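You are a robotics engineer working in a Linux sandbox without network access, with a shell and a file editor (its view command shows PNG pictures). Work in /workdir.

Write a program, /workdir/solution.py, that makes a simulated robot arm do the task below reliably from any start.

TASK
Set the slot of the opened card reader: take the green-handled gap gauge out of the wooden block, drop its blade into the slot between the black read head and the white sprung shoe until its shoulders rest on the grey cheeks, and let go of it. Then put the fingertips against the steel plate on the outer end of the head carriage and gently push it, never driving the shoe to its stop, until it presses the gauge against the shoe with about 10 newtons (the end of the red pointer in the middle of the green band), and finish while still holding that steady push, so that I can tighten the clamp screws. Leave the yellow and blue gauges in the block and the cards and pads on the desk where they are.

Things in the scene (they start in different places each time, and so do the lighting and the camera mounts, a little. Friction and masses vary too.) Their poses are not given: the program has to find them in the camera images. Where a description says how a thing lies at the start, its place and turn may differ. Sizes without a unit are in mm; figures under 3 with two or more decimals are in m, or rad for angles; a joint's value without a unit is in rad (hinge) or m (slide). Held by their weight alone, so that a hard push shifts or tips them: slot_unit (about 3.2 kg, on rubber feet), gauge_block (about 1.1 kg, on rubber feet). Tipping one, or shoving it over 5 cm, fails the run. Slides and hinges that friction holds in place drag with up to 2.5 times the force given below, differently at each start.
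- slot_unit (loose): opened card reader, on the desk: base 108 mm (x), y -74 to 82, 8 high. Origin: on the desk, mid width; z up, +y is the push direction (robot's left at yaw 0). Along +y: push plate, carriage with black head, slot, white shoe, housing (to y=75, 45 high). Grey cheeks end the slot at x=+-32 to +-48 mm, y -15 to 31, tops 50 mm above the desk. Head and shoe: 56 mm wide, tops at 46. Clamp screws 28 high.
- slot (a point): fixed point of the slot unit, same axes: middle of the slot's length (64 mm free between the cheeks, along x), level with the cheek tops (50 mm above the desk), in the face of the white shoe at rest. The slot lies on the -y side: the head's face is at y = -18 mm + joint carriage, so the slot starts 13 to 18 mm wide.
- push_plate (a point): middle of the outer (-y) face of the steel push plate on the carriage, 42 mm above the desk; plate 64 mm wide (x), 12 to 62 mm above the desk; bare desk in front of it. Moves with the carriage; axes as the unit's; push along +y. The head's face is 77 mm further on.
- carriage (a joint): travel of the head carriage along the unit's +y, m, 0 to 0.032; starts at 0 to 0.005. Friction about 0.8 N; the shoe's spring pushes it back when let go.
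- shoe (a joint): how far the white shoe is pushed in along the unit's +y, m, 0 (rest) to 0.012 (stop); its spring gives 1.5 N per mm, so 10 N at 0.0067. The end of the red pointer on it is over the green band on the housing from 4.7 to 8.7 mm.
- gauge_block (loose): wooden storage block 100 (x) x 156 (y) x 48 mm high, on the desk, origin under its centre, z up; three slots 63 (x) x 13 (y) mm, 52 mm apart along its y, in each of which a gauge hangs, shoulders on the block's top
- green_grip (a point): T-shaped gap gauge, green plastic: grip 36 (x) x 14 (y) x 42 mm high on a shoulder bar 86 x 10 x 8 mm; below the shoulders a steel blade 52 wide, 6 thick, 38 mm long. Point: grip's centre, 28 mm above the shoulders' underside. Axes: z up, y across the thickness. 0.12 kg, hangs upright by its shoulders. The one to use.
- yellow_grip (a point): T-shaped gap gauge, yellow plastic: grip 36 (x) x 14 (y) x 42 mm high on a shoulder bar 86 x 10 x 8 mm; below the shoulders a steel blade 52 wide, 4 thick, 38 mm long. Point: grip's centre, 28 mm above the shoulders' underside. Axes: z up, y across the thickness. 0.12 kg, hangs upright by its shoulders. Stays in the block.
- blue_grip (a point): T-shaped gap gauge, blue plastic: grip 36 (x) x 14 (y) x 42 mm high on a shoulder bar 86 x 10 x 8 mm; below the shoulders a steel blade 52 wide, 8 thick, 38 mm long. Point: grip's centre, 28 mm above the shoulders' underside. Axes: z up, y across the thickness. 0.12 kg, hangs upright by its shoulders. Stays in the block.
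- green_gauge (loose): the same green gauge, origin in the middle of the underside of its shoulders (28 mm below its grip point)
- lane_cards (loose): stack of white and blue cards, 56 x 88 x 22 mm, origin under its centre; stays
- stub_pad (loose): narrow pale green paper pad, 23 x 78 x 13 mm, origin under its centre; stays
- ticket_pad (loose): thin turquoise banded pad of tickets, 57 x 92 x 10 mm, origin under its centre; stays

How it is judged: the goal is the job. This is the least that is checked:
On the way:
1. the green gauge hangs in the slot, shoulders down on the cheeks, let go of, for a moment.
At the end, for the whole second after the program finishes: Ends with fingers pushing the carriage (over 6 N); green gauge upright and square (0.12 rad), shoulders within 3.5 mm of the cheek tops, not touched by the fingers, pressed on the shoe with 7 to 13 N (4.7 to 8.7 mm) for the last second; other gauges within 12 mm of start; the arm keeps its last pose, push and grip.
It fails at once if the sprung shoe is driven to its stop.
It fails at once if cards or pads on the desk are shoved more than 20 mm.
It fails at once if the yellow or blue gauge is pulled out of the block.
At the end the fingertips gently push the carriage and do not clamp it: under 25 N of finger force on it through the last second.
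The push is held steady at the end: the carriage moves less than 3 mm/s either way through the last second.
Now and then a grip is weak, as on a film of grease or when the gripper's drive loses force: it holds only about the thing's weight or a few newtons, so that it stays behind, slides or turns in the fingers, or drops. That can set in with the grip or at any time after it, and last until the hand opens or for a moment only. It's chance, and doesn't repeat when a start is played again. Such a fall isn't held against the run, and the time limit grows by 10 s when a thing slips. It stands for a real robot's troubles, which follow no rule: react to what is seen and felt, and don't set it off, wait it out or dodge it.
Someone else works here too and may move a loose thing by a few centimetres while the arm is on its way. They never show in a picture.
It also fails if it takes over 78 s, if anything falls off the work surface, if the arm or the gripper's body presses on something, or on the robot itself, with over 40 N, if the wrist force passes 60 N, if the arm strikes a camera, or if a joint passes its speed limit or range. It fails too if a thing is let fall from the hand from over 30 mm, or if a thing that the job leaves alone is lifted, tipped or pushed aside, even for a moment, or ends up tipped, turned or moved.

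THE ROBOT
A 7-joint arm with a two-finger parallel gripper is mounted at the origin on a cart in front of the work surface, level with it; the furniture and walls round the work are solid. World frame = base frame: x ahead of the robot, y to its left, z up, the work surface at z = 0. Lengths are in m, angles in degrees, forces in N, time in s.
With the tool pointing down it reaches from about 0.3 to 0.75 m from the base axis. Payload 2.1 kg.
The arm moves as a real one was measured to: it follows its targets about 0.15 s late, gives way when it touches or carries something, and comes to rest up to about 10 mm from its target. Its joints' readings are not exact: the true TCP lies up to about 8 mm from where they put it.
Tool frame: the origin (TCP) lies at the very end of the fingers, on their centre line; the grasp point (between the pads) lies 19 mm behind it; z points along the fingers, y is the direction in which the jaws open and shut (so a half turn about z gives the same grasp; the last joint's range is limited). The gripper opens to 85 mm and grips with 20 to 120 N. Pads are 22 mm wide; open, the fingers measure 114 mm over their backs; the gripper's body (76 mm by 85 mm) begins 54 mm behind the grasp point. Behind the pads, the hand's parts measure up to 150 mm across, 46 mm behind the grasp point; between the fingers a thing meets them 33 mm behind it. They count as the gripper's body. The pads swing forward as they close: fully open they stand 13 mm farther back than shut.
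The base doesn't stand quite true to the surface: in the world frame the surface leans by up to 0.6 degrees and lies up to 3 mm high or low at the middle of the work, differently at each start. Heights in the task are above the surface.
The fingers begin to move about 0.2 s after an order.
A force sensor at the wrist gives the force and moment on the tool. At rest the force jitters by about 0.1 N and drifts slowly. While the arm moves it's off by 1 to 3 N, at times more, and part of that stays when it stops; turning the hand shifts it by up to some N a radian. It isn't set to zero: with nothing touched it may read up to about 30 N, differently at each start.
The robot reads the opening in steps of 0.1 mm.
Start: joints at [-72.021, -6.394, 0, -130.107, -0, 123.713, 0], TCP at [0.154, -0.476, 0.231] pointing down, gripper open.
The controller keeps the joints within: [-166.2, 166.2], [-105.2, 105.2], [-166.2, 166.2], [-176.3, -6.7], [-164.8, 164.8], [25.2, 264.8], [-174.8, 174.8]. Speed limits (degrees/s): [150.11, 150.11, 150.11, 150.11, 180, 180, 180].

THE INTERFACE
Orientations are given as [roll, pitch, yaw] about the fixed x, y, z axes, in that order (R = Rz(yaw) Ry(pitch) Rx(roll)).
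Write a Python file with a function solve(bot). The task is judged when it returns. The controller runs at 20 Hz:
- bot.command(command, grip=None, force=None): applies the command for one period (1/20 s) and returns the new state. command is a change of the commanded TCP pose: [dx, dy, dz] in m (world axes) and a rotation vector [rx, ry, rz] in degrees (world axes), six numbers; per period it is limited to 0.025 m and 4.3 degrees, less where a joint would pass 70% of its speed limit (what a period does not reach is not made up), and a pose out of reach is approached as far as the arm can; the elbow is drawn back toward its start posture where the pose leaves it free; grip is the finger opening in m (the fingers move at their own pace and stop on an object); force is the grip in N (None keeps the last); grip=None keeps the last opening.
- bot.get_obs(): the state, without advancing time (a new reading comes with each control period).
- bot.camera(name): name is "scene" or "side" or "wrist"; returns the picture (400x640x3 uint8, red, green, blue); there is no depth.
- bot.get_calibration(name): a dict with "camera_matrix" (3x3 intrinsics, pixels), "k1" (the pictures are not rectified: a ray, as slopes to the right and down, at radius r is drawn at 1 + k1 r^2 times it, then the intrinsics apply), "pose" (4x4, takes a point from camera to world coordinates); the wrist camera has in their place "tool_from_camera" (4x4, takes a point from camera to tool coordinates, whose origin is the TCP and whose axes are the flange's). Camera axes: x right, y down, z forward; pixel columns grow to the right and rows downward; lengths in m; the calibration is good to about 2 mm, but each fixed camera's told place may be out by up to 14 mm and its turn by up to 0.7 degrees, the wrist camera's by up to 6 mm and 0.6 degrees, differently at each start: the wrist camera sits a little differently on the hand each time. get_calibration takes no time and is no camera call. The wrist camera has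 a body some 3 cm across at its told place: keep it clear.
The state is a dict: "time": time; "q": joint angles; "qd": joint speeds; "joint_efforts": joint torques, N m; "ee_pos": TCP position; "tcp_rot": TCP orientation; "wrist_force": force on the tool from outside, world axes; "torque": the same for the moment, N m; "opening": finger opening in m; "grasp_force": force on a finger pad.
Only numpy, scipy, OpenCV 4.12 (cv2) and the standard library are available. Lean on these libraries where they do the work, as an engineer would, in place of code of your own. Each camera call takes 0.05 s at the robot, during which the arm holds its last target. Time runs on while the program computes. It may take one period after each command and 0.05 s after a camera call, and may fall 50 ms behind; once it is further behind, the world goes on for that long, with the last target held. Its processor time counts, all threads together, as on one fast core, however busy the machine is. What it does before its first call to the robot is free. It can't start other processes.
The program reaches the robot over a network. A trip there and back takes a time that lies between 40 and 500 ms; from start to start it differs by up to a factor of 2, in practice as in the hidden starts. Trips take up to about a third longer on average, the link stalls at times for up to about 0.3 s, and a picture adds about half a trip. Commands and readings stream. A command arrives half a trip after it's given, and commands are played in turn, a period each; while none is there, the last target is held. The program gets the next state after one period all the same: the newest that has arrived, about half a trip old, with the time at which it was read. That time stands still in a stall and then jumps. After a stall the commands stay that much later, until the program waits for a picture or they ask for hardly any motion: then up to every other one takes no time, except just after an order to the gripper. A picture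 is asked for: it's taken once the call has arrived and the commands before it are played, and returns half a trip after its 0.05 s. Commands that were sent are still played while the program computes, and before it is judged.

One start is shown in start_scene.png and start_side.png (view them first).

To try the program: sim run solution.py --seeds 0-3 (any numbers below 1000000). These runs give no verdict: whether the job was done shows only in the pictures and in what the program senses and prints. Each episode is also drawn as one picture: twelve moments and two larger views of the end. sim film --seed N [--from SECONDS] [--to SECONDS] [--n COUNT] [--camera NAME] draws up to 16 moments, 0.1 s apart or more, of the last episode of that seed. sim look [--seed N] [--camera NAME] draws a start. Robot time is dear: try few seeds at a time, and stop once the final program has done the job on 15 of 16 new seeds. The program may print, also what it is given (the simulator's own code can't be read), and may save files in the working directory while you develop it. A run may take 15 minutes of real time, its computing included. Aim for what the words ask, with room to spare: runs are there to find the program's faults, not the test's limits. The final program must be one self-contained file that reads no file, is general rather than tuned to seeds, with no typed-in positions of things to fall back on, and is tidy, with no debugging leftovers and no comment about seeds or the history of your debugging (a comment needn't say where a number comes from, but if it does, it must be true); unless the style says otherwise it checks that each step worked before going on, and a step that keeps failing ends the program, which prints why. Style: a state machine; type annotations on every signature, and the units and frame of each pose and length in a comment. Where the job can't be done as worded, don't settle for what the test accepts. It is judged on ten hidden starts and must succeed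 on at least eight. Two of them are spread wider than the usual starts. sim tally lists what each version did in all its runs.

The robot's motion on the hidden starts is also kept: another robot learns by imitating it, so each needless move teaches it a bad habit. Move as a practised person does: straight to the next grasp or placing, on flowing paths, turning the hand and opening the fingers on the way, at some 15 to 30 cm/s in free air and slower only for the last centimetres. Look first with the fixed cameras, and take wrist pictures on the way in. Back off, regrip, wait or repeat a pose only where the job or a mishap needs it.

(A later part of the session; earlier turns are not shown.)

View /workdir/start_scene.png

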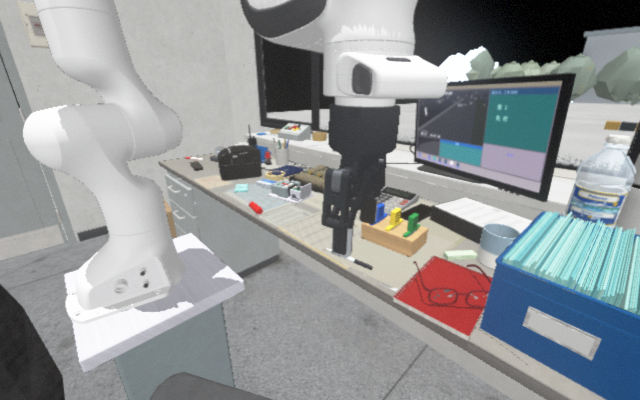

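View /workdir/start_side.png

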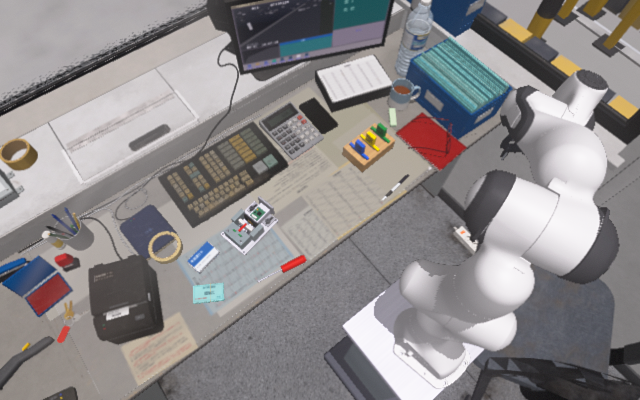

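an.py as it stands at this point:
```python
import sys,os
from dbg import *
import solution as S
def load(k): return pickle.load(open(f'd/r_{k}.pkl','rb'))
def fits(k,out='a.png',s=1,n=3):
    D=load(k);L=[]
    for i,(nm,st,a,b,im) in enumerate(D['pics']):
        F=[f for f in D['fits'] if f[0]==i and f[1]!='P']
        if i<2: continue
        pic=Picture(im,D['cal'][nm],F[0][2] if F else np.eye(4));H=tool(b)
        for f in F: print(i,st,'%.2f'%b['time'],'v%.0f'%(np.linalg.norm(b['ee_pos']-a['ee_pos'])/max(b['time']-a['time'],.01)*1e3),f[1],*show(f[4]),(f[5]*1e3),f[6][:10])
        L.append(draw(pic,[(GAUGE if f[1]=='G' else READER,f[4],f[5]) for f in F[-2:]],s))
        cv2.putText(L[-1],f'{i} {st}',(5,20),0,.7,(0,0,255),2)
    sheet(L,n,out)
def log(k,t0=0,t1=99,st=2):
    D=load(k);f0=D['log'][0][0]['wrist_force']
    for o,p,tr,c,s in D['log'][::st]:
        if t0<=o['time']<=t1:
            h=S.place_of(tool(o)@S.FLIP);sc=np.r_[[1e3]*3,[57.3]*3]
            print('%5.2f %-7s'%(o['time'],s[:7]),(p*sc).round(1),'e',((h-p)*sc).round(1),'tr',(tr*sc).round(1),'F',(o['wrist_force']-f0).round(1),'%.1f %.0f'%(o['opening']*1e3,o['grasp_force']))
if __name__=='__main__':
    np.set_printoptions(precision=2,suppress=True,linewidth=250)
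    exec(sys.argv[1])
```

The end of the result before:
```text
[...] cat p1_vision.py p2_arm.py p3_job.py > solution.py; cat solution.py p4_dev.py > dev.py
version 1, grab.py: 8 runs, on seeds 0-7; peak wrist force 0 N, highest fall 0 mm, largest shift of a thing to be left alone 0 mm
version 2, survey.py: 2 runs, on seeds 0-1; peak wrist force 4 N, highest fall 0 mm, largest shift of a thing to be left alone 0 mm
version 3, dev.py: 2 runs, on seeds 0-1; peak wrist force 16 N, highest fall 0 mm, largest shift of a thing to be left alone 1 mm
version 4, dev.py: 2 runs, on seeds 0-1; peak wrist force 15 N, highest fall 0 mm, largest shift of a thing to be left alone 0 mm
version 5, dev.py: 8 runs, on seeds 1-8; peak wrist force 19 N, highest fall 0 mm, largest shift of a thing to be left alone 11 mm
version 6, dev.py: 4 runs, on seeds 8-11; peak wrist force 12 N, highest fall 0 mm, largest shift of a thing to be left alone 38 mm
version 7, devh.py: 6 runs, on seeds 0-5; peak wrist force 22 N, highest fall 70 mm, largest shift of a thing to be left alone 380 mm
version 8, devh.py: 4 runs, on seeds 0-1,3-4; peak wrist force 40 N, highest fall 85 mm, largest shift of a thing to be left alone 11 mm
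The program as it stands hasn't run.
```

```bash
cd /workdir; ls; ls -t runs 2>/dev/null | head; cat dbg.py; sim --help 2>&1 | head -30
```

```text
a.png
an.py
b.png
ba.py
c.png
col.py
common.py
d
dbg.py
dev.py
devh.py
fr.py
gm.py
gm2.py
grab.py
gt.py
hook.py
mk.sh
opt.py
p1_vision.py
p2_arm.py
p3_job.py
p4_dev.py
pics
sid.py
solution.py
start_scene.png
start_side.png
survey.py
t1.py
v.py
import pickle,glob,time
from p1_vision import *
np.set_printoptions(precision=2,suppress=True,linewidth=170)
def tool(o): return make_pose(o['ee_pos'],np.radians(o['tcp_rot']))
def draw(pic,items,s=2):
    im=cv2.resize((255*(pic.image[...,::-1]/255.)**.7).astype(np.uint8),None,fx=s,fy=s,interpolation=cv2.INTER_CUBIC)
    for m,pose,j in items:
        if pose is None: continue
        _,_,px,_=visible_edges(pic,m,pose,np.array(j))
        for p in px: cv2.circle(im,tuple(np.rint((p+.5)*s-.5).astype(int)),1,(255,0,255),-1)
    return im
def show(p): return None if p is None else (p[:3,3]*1e3,Rotation.from_matrix(p[:3,:3]).as_euler('xyz',degrees=True))
def sheet(L,n,f):
    L=L+[L[0]*0]*(-len(L)%n);cv2.imwrite(f,np.vstack([np.hstack(L[i:i+n]) for i in range(0,len(L),n)]))
usage: sim [-h] {run,look,film,tally} ...

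positional arguments:
  {run,look,film,tally}

options:
  -h, --help            show this help message and exit
```

```bash
cd /workdir; ls -t pics | head -40; cat > q.py <<'E'
from an import *
for k in ['343_4020','292_3845','260_4197','70_3978','122_3975','21_3728']:
    D=load(k);n,st,a,b,im=D['pics'][0];p=S.Picture(im,D['cal'][n],np.array(D['cal'][n]['pose']))
    g=S.spot_gauge_in_block(p);r=S.spot_reader(p,np.radians(np.arange(-88,89,4)))
    G=[f for f in D['fits'] if f[1]=='G'];R=[f for f in D['fits'] if f[1]=='R']
    print(k,g and show(g[0]),show(G[1][4]),'|',show(r),show(R[0][4]))
E
python3 q.py
```

```text
film_36_4.png
film_36_3.png
film_36_1.png
film_36_0.png
film_32_5.png
film_32_4.png
film_32_3.png
film_32_2.png
film_32_1.png
film_32_0.png
film_26_11.png
film_26_10.png
film_26_9.png
film_26_8.png
film_22_8.png
film_22_7.png
film_22_6.png
film_22_5.png
film_22_4.png
film_22_3.png
film_22_2.png
film_22_1.png
film_14_1.png
film_14_0.png
film_12_1.png
film_12_0.png
film_10_1.png
film_10_0.png
look_1.png
343_4020 (array([ 522.13, -189.47,   48.  ]), array([  0.  ,   0.  , -17.77])) (array([ 531.82, -172.54,   52.22]), array([ -0.74,  -0.02, -19.75])) | (array([503.7 , 160.83,  -0.  ]), array([  0.,   0., -20.])) (array([517.36, 176.75,   2.17]), array([ -0.06,  -0.97, -19.08]))
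292_3845 (array([ 565.66, -109.83,   48.  ]), array([0.  , 0.  , 3.23])) (array([ 565.36, -109.58,   48.  ]), array([0.  , 0.  , 8.24])) | (array([497.97,  96.22,  -0.  ]), array([0., 0., 8.])) (array([495.72,  98.91,  -0.24]), array([0.3 , 0.1 , 5.92]))
260_4197 (array([ 550.67, -205.78,   48.  ]), array([ 0.  ,  0.  , 33.41])) (array([ 559.39, -232.67,   51.44]), array([-1.04,  0.06, 32.18])) | (array([514.12,  22.46,  -0.  ]), array([  0.,   0., -16.])) (array([0., 0., 0.]), array([0., 0., 0.]))
70_3978 (array([ 547.73, -247.91,   48.  ]), array([ 0.  ,  0.  , 33.43])) (array([ 531.49, -253.8 ,   48.97]), array([-0.64,  0.12, 32.02])) | (array([502.84, 125.81,  -0.  ]), array([  0.,   0., -20.])) (array([497.34, 122.9 ,  -1.52]), array([  0.26,  -1.35, -19.62]))
Traceback (most recent call last):
  File "/workdir/q.py", line 3, in <module>
    D=load(k);n,st,a,b,im=D['pics'][0];p=S.Picture(im,D['cal'][n],np.array(D['cal'][n]['pose']))
  File "/workdir/an.py", line 4, in load
    def load(k): return pickle.load(open(f'd/r_{k}.pkl','rb'))
                                    ~~~~^^^^^^^^^^^^^^^^^^^^^
FileNotFoundError: [Errno 2] No such file or directory: 'd/r_122_3975.pkl'
```

View /workdir/pics/film_26_10.png

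View /workdir/pics/film_26_8.png

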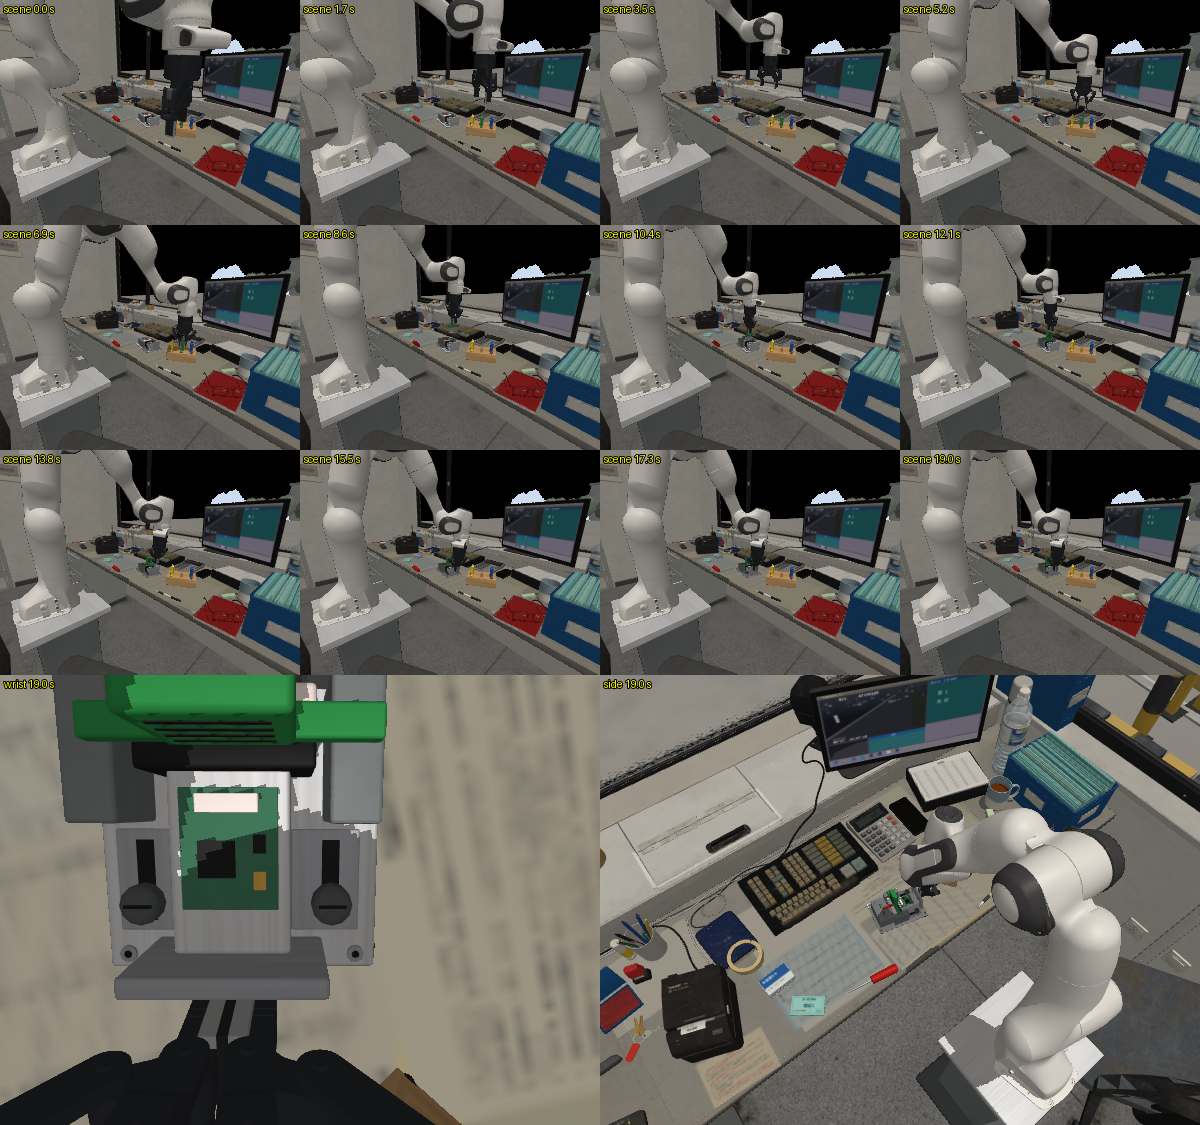

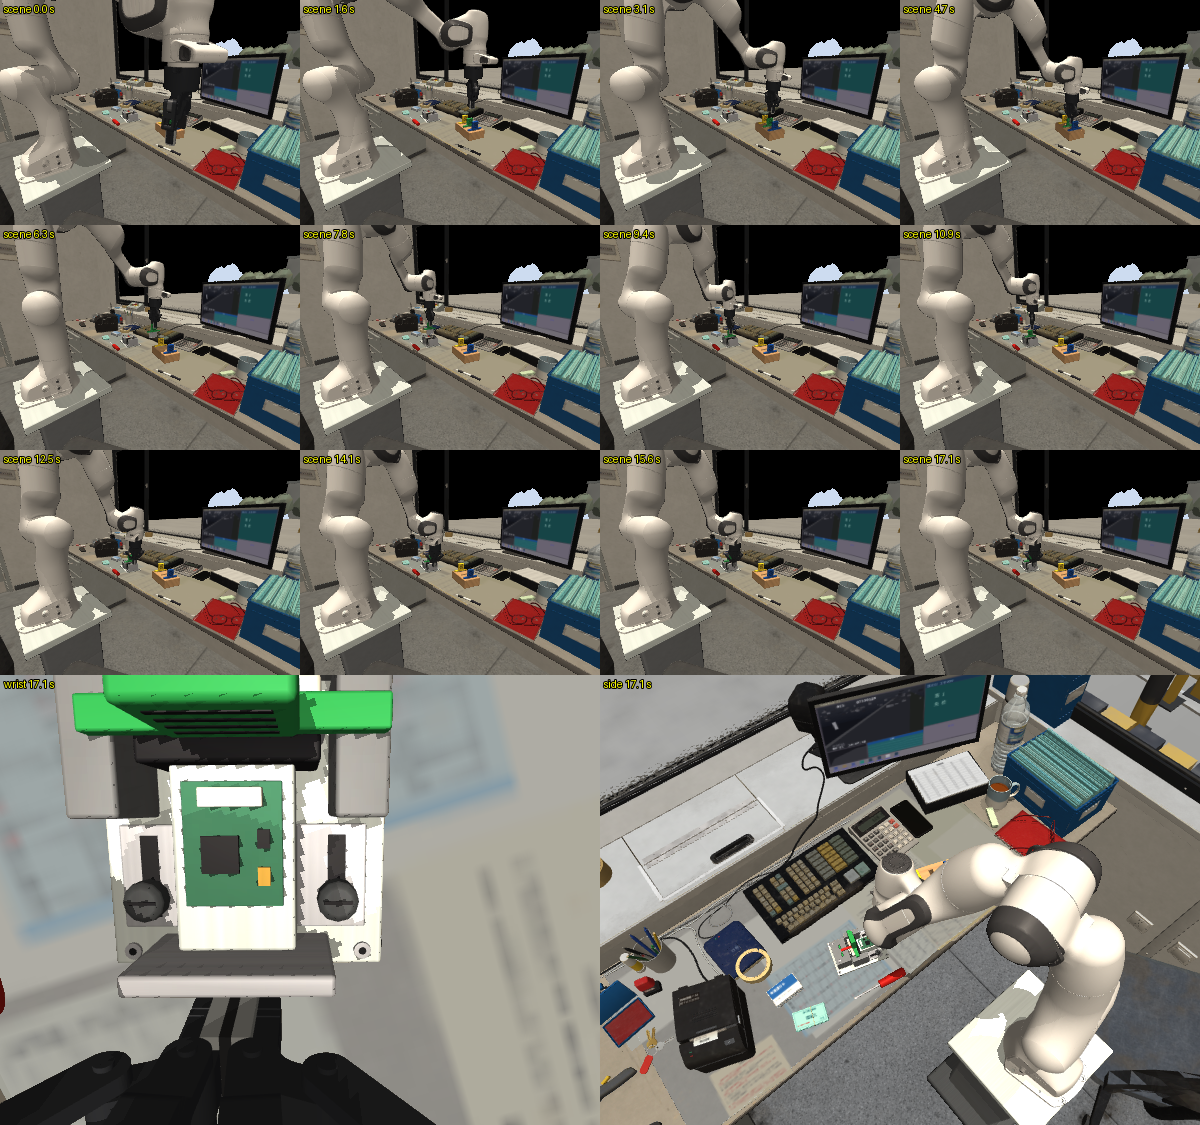

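```bash
cd /workdir; cat > q.py <<'E'
from an import *
L=[]
for s,k in zip((8,9,10,11),['343_4020','292_3845','260_4197','70_3978']):
    f=cv2.imread(f'pics/film_26_{s}.png')
    c=lambda r,c:cv2.resize(f[r*225:(r+1)*225,c*300:(c+1)*300][80:190,90:270],None,fx=2.4,fy=2.4,interpolation=cv2.INTER_CUBIC)
    L+=[c(0,0),c(0,1),c(1,1),c(2,3)]
sheet(L,4,'a.png')
L=[]
for s,k in zip((8,9,10,11),['343_4020','292_3845','260_4197','70_3978']):
    f=cv2.imread(f'pics/film_26_{s}.png')[675:,600:]
    D=load(k);L+=[cv2.resize(D['pics'][0][4][...,::-1],(720,450))[:,60:660].copy(),f]
sheet(L,2,'b.png')
E
python3 q.py
```

View /workdir/a.png

View /workdir/b.png

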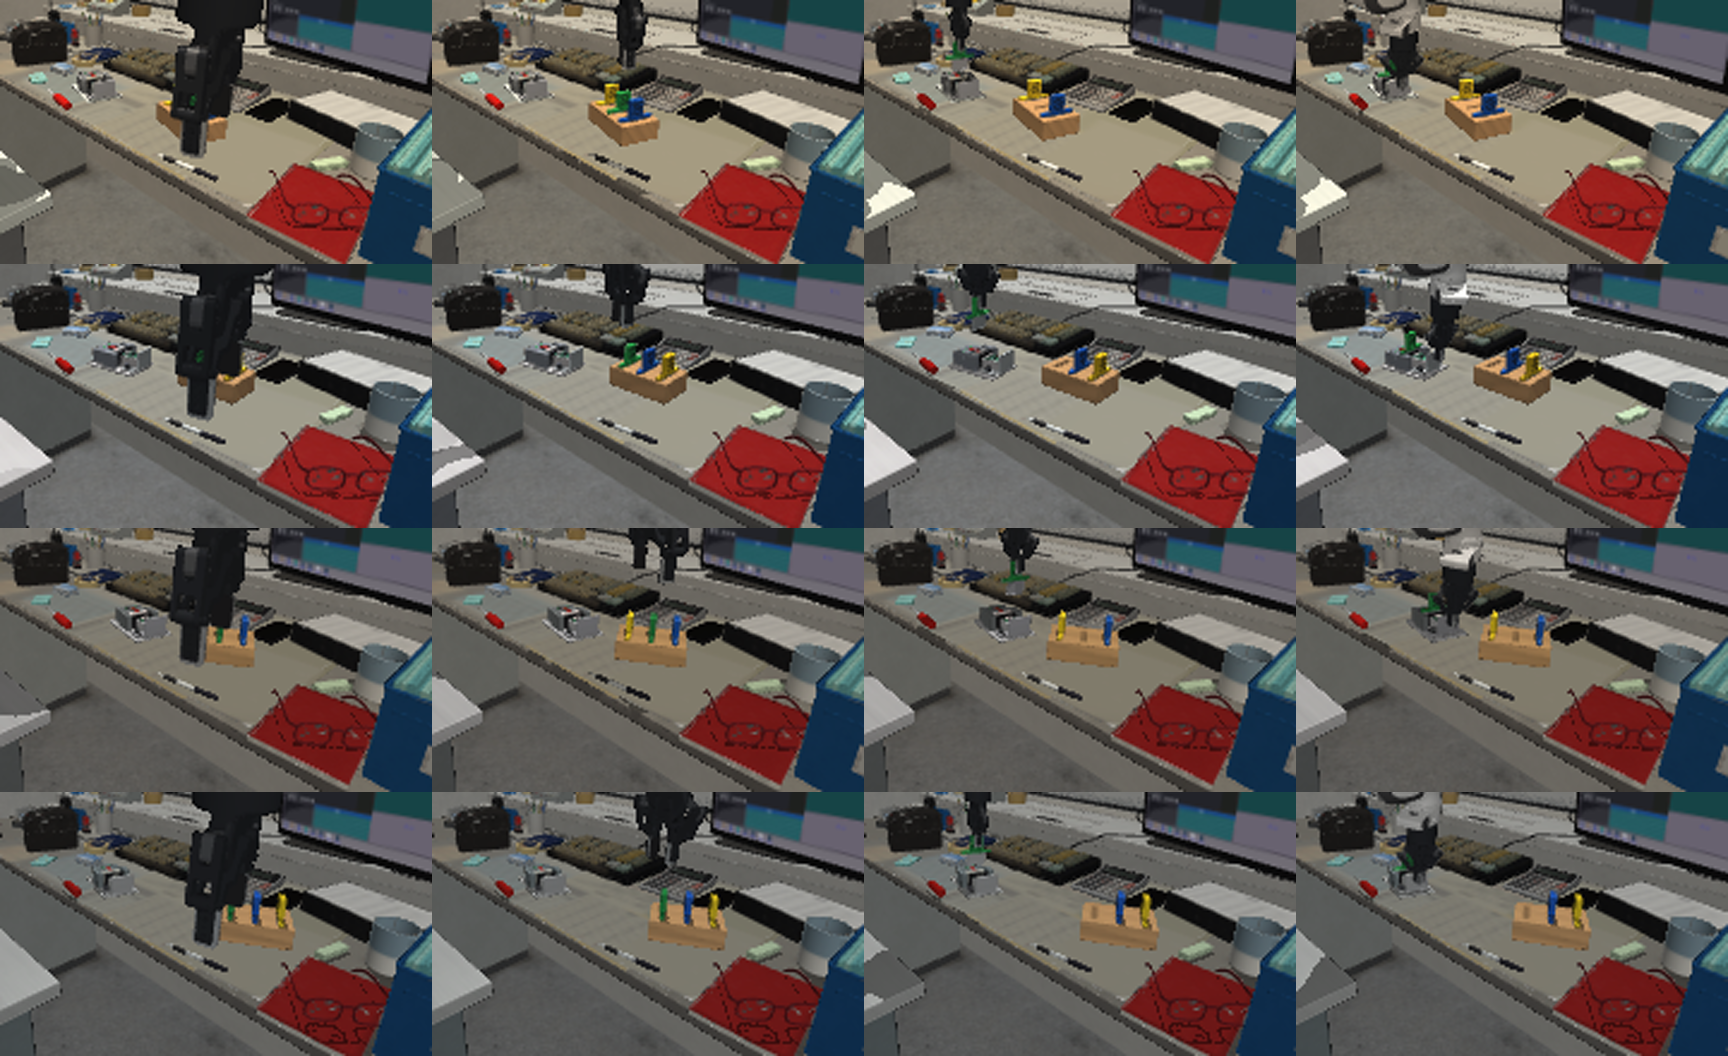

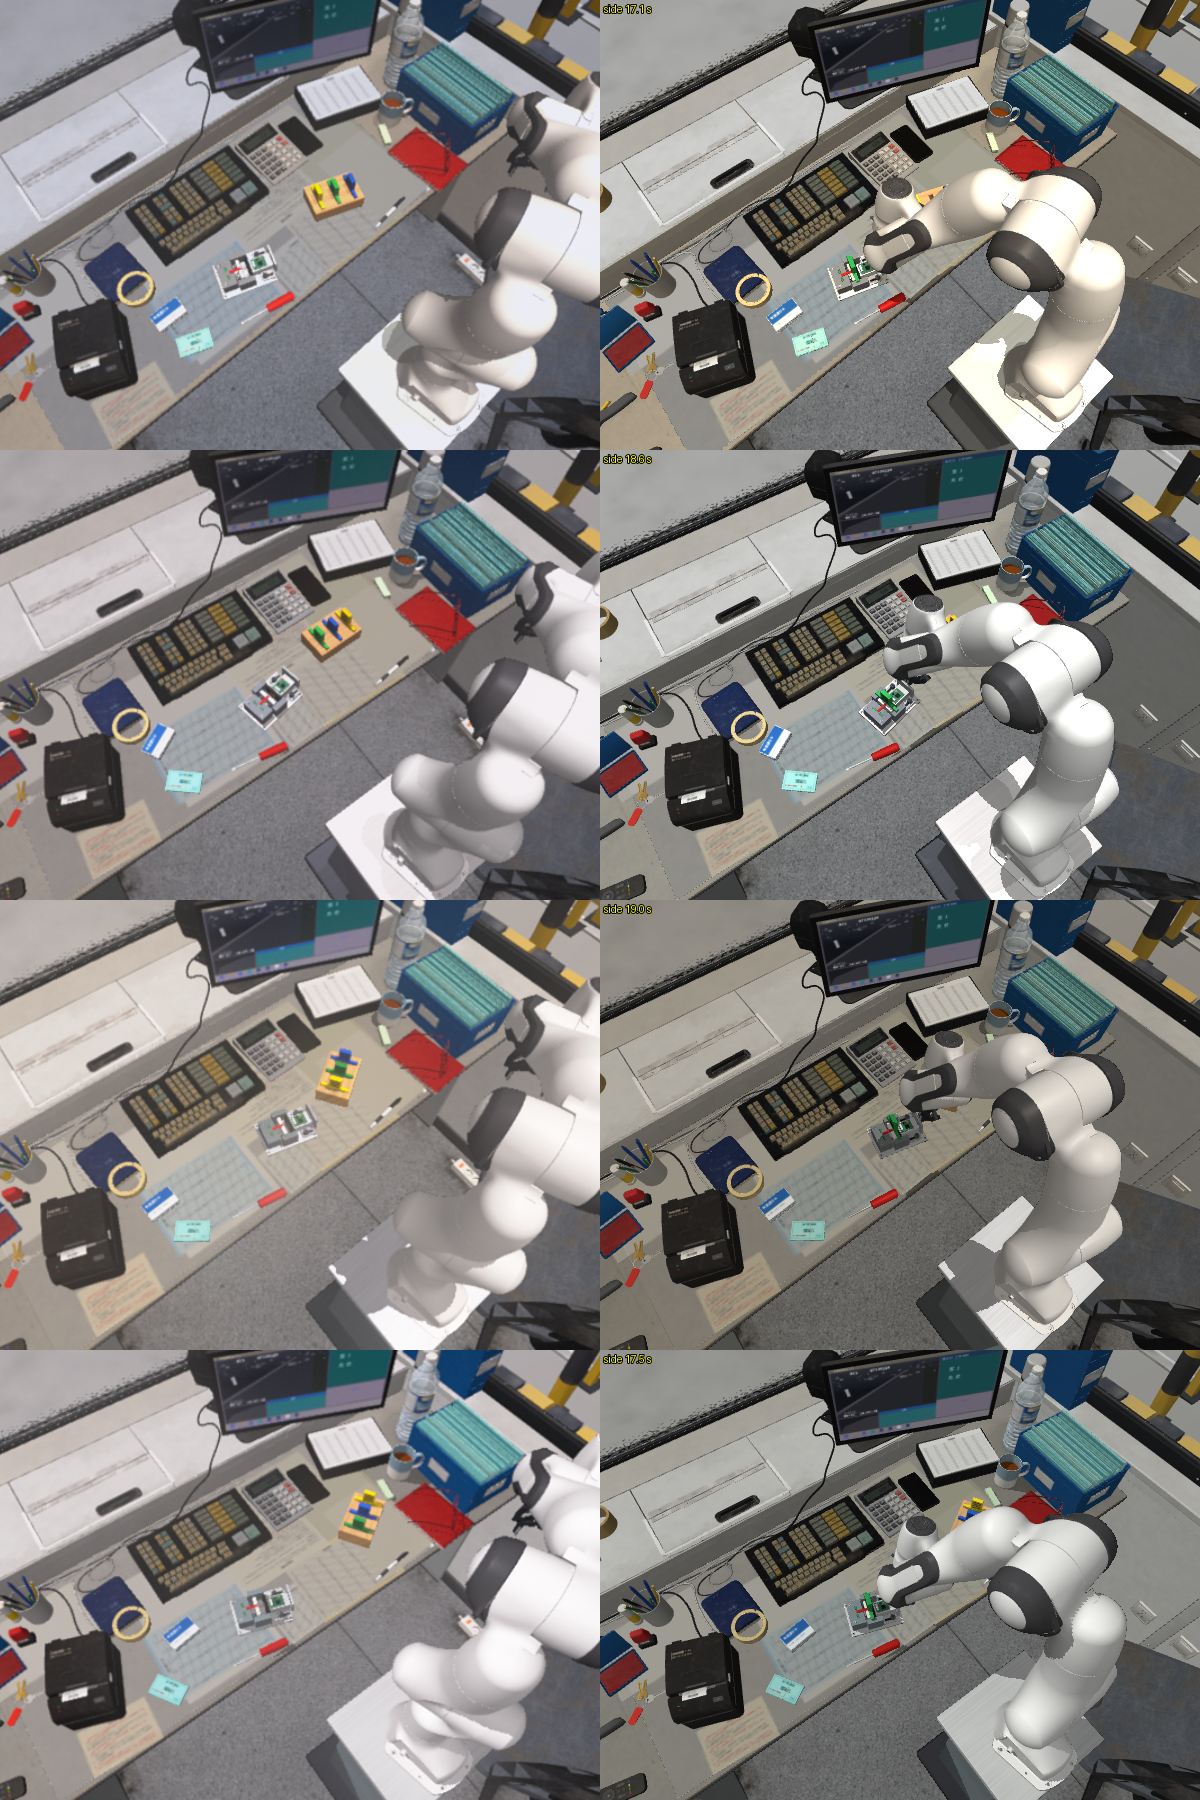

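```bash
cd /workdir; python3 an.py "
for k in ['343_4020','292_3845','260_4197','70_3978']:
    D=load(k);print(k,D['ev'])
    f0=D['log'][0][0]['wrist_force']
    for s in dict.fromkeys(l[4] for l in D['log']):
        F=np.array([l[0]['wrist_force']-f0 for l in D['log'] if l[4]==s]);print('  ',s,F.min(0),F.max(0))
"; sim film --help
```

```text
343_4020 [(0.0, 'look'), (0.2, 'reach'), (3.3, 'grasp'), (4.6, 'lift'), (5.6, 'carry'), (7.8, 'insert'), (9.3, 'release'), (10.2, 'go_to_plate'), (12.7, 'push')]
   reach [-1.12 -1.52 -1.44] [2.84 1.   1.  ]
   grasp [ 1.02 -0.6  -1.06] [2.19 0.42 0.6 ]
   lift [-0.96 -1.21 -4.13] [ 1.87  0.76 -0.84]
   carry [ -0.39 -14.94  -2.07] [2.89 1.78 0.82]
   insert [-0.2  -0.64 -2.18] [2.1  0.47 6.02]
   release [-0.64 -0.52 -1.67] [1.94 0.35 7.33]
   go_to_plate [-1.05 -0.86 -1.27] [2.15 1.21 2.09]
   push [ -4.31 -10.83  -2.25] [0.66 1.29 0.82]
292_3845 [(0.0, 'look'), (0.2, 'reach'), (3.4, 'search'), (4.0, 'reach'), (5.2, 'grasp'), (6.3, 'lift'), (7.3, 'carry'), (9.1, 'insert'), (10.7, 'release'), (11.6, 'go_to_plate'), (14.2, 'push')]
   reach [-1.97 -1.08 -1.56] [1.43 2.42 2.43]
   search [-1.15 -0.49 -3.49] [ 0.18  1.44 -0.14]
   grasp [-1.42  0.22 -0.95] [0.22 1.6  1.52]
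   lift [-2.24 -0.11 -3.48] [0.43 1.84 0.74]
   carry [-1.27 -1.34 -2.93] [1.17 2.5  0.1 ]
   insert [-1.33  0.5  -1.75] [-0.23  1.61  3.19]
   release [-2.03  0.31 -1.28] [0.16 1.2  6.89]
   go_to_plate [-1.55 -1.49 -1.58] [0.77 1.97 0.8 ]
   push [ -0.46 -12.07  -1.88] [1.67 0.07 0.59]
260_4197 [(0.0, 'look'), (0.2, 'search'), (3.8, 'reach'), (5.4, 'grasp'), (6.7, 'lift'), (7.7, 'carry'), (9.4, 'insert'), (11.1, 'release'), (12.1, 'go_to_plate'), (14.7, 'push')]
   search [-1.18 -2.48 -1.16] [1.59 1.15 1.3 ]
   reach [-0.57 -3.61 -1.36] [1.24 1.87 1.65]
   grasp [ 0.11 -1.54 -1.46] [ 1.35 -0.19  0.82]
   lift [-2.16 -1.52 -5.01] [1.03 2.28 0.23]
   carry [-0.78 -3.88 -1.85] [1.46 1.45 0.83]
   insert [-1.03 -1.64 -2.01] [ 0.9  -0.25  4.46]
   release [-1.86 -0.97 -1.04] [ 0.64 -0.1   7.77]
   go_to_plate [-0.69 -1.07 -0.62] [1.15 0.9  1.12]
   push [ -4.37 -11.07  -0.95] [0.85 0.78 3.04]
70_3978 [(0.0, 'look'), (0.3, 'reach'), (3.1, 'grasp'), (4.4, 'lift'), (5.4, 'carry'), (7.9, 'insert'), (9.3, 'release'), (10.2, 'go_to_plate'), (12.8, 'push')]
   reach [-1.57 -1.96 -2.29] [1.93 1.19 1.44]
   grasp [ 0.15  0.13 -1.12] [1.15 1.21 0.87]
   lift [-2.15 -0.83 -4.39] [ 0.65  3.71 -0.18]
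   carry [-1.08 -1.77 -2.54] [1.73 1.94 0.11]
   insert [-3.06 -0.57 -2.05] [0.9  0.51 9.4 ]
   release [-0.62 -0.2  -1.13] [1.04 0.59 3.15]
   go_to_plate [-1.47 -1.07 -0.89] [1.28 0.96 1.21]
   push [ -4.68 -11.8   -2.46] [0.39 0.07 1.29]
usage: sim film [-h] [--seed SEED] [--from START] [--to STOP] [--n N]
                [--camera CAMERA]

options:
  -h, --help       show this help message and exit
  --seed SEED
  --from START
  --to STOP
  --n N
  --camera CAMERA
```

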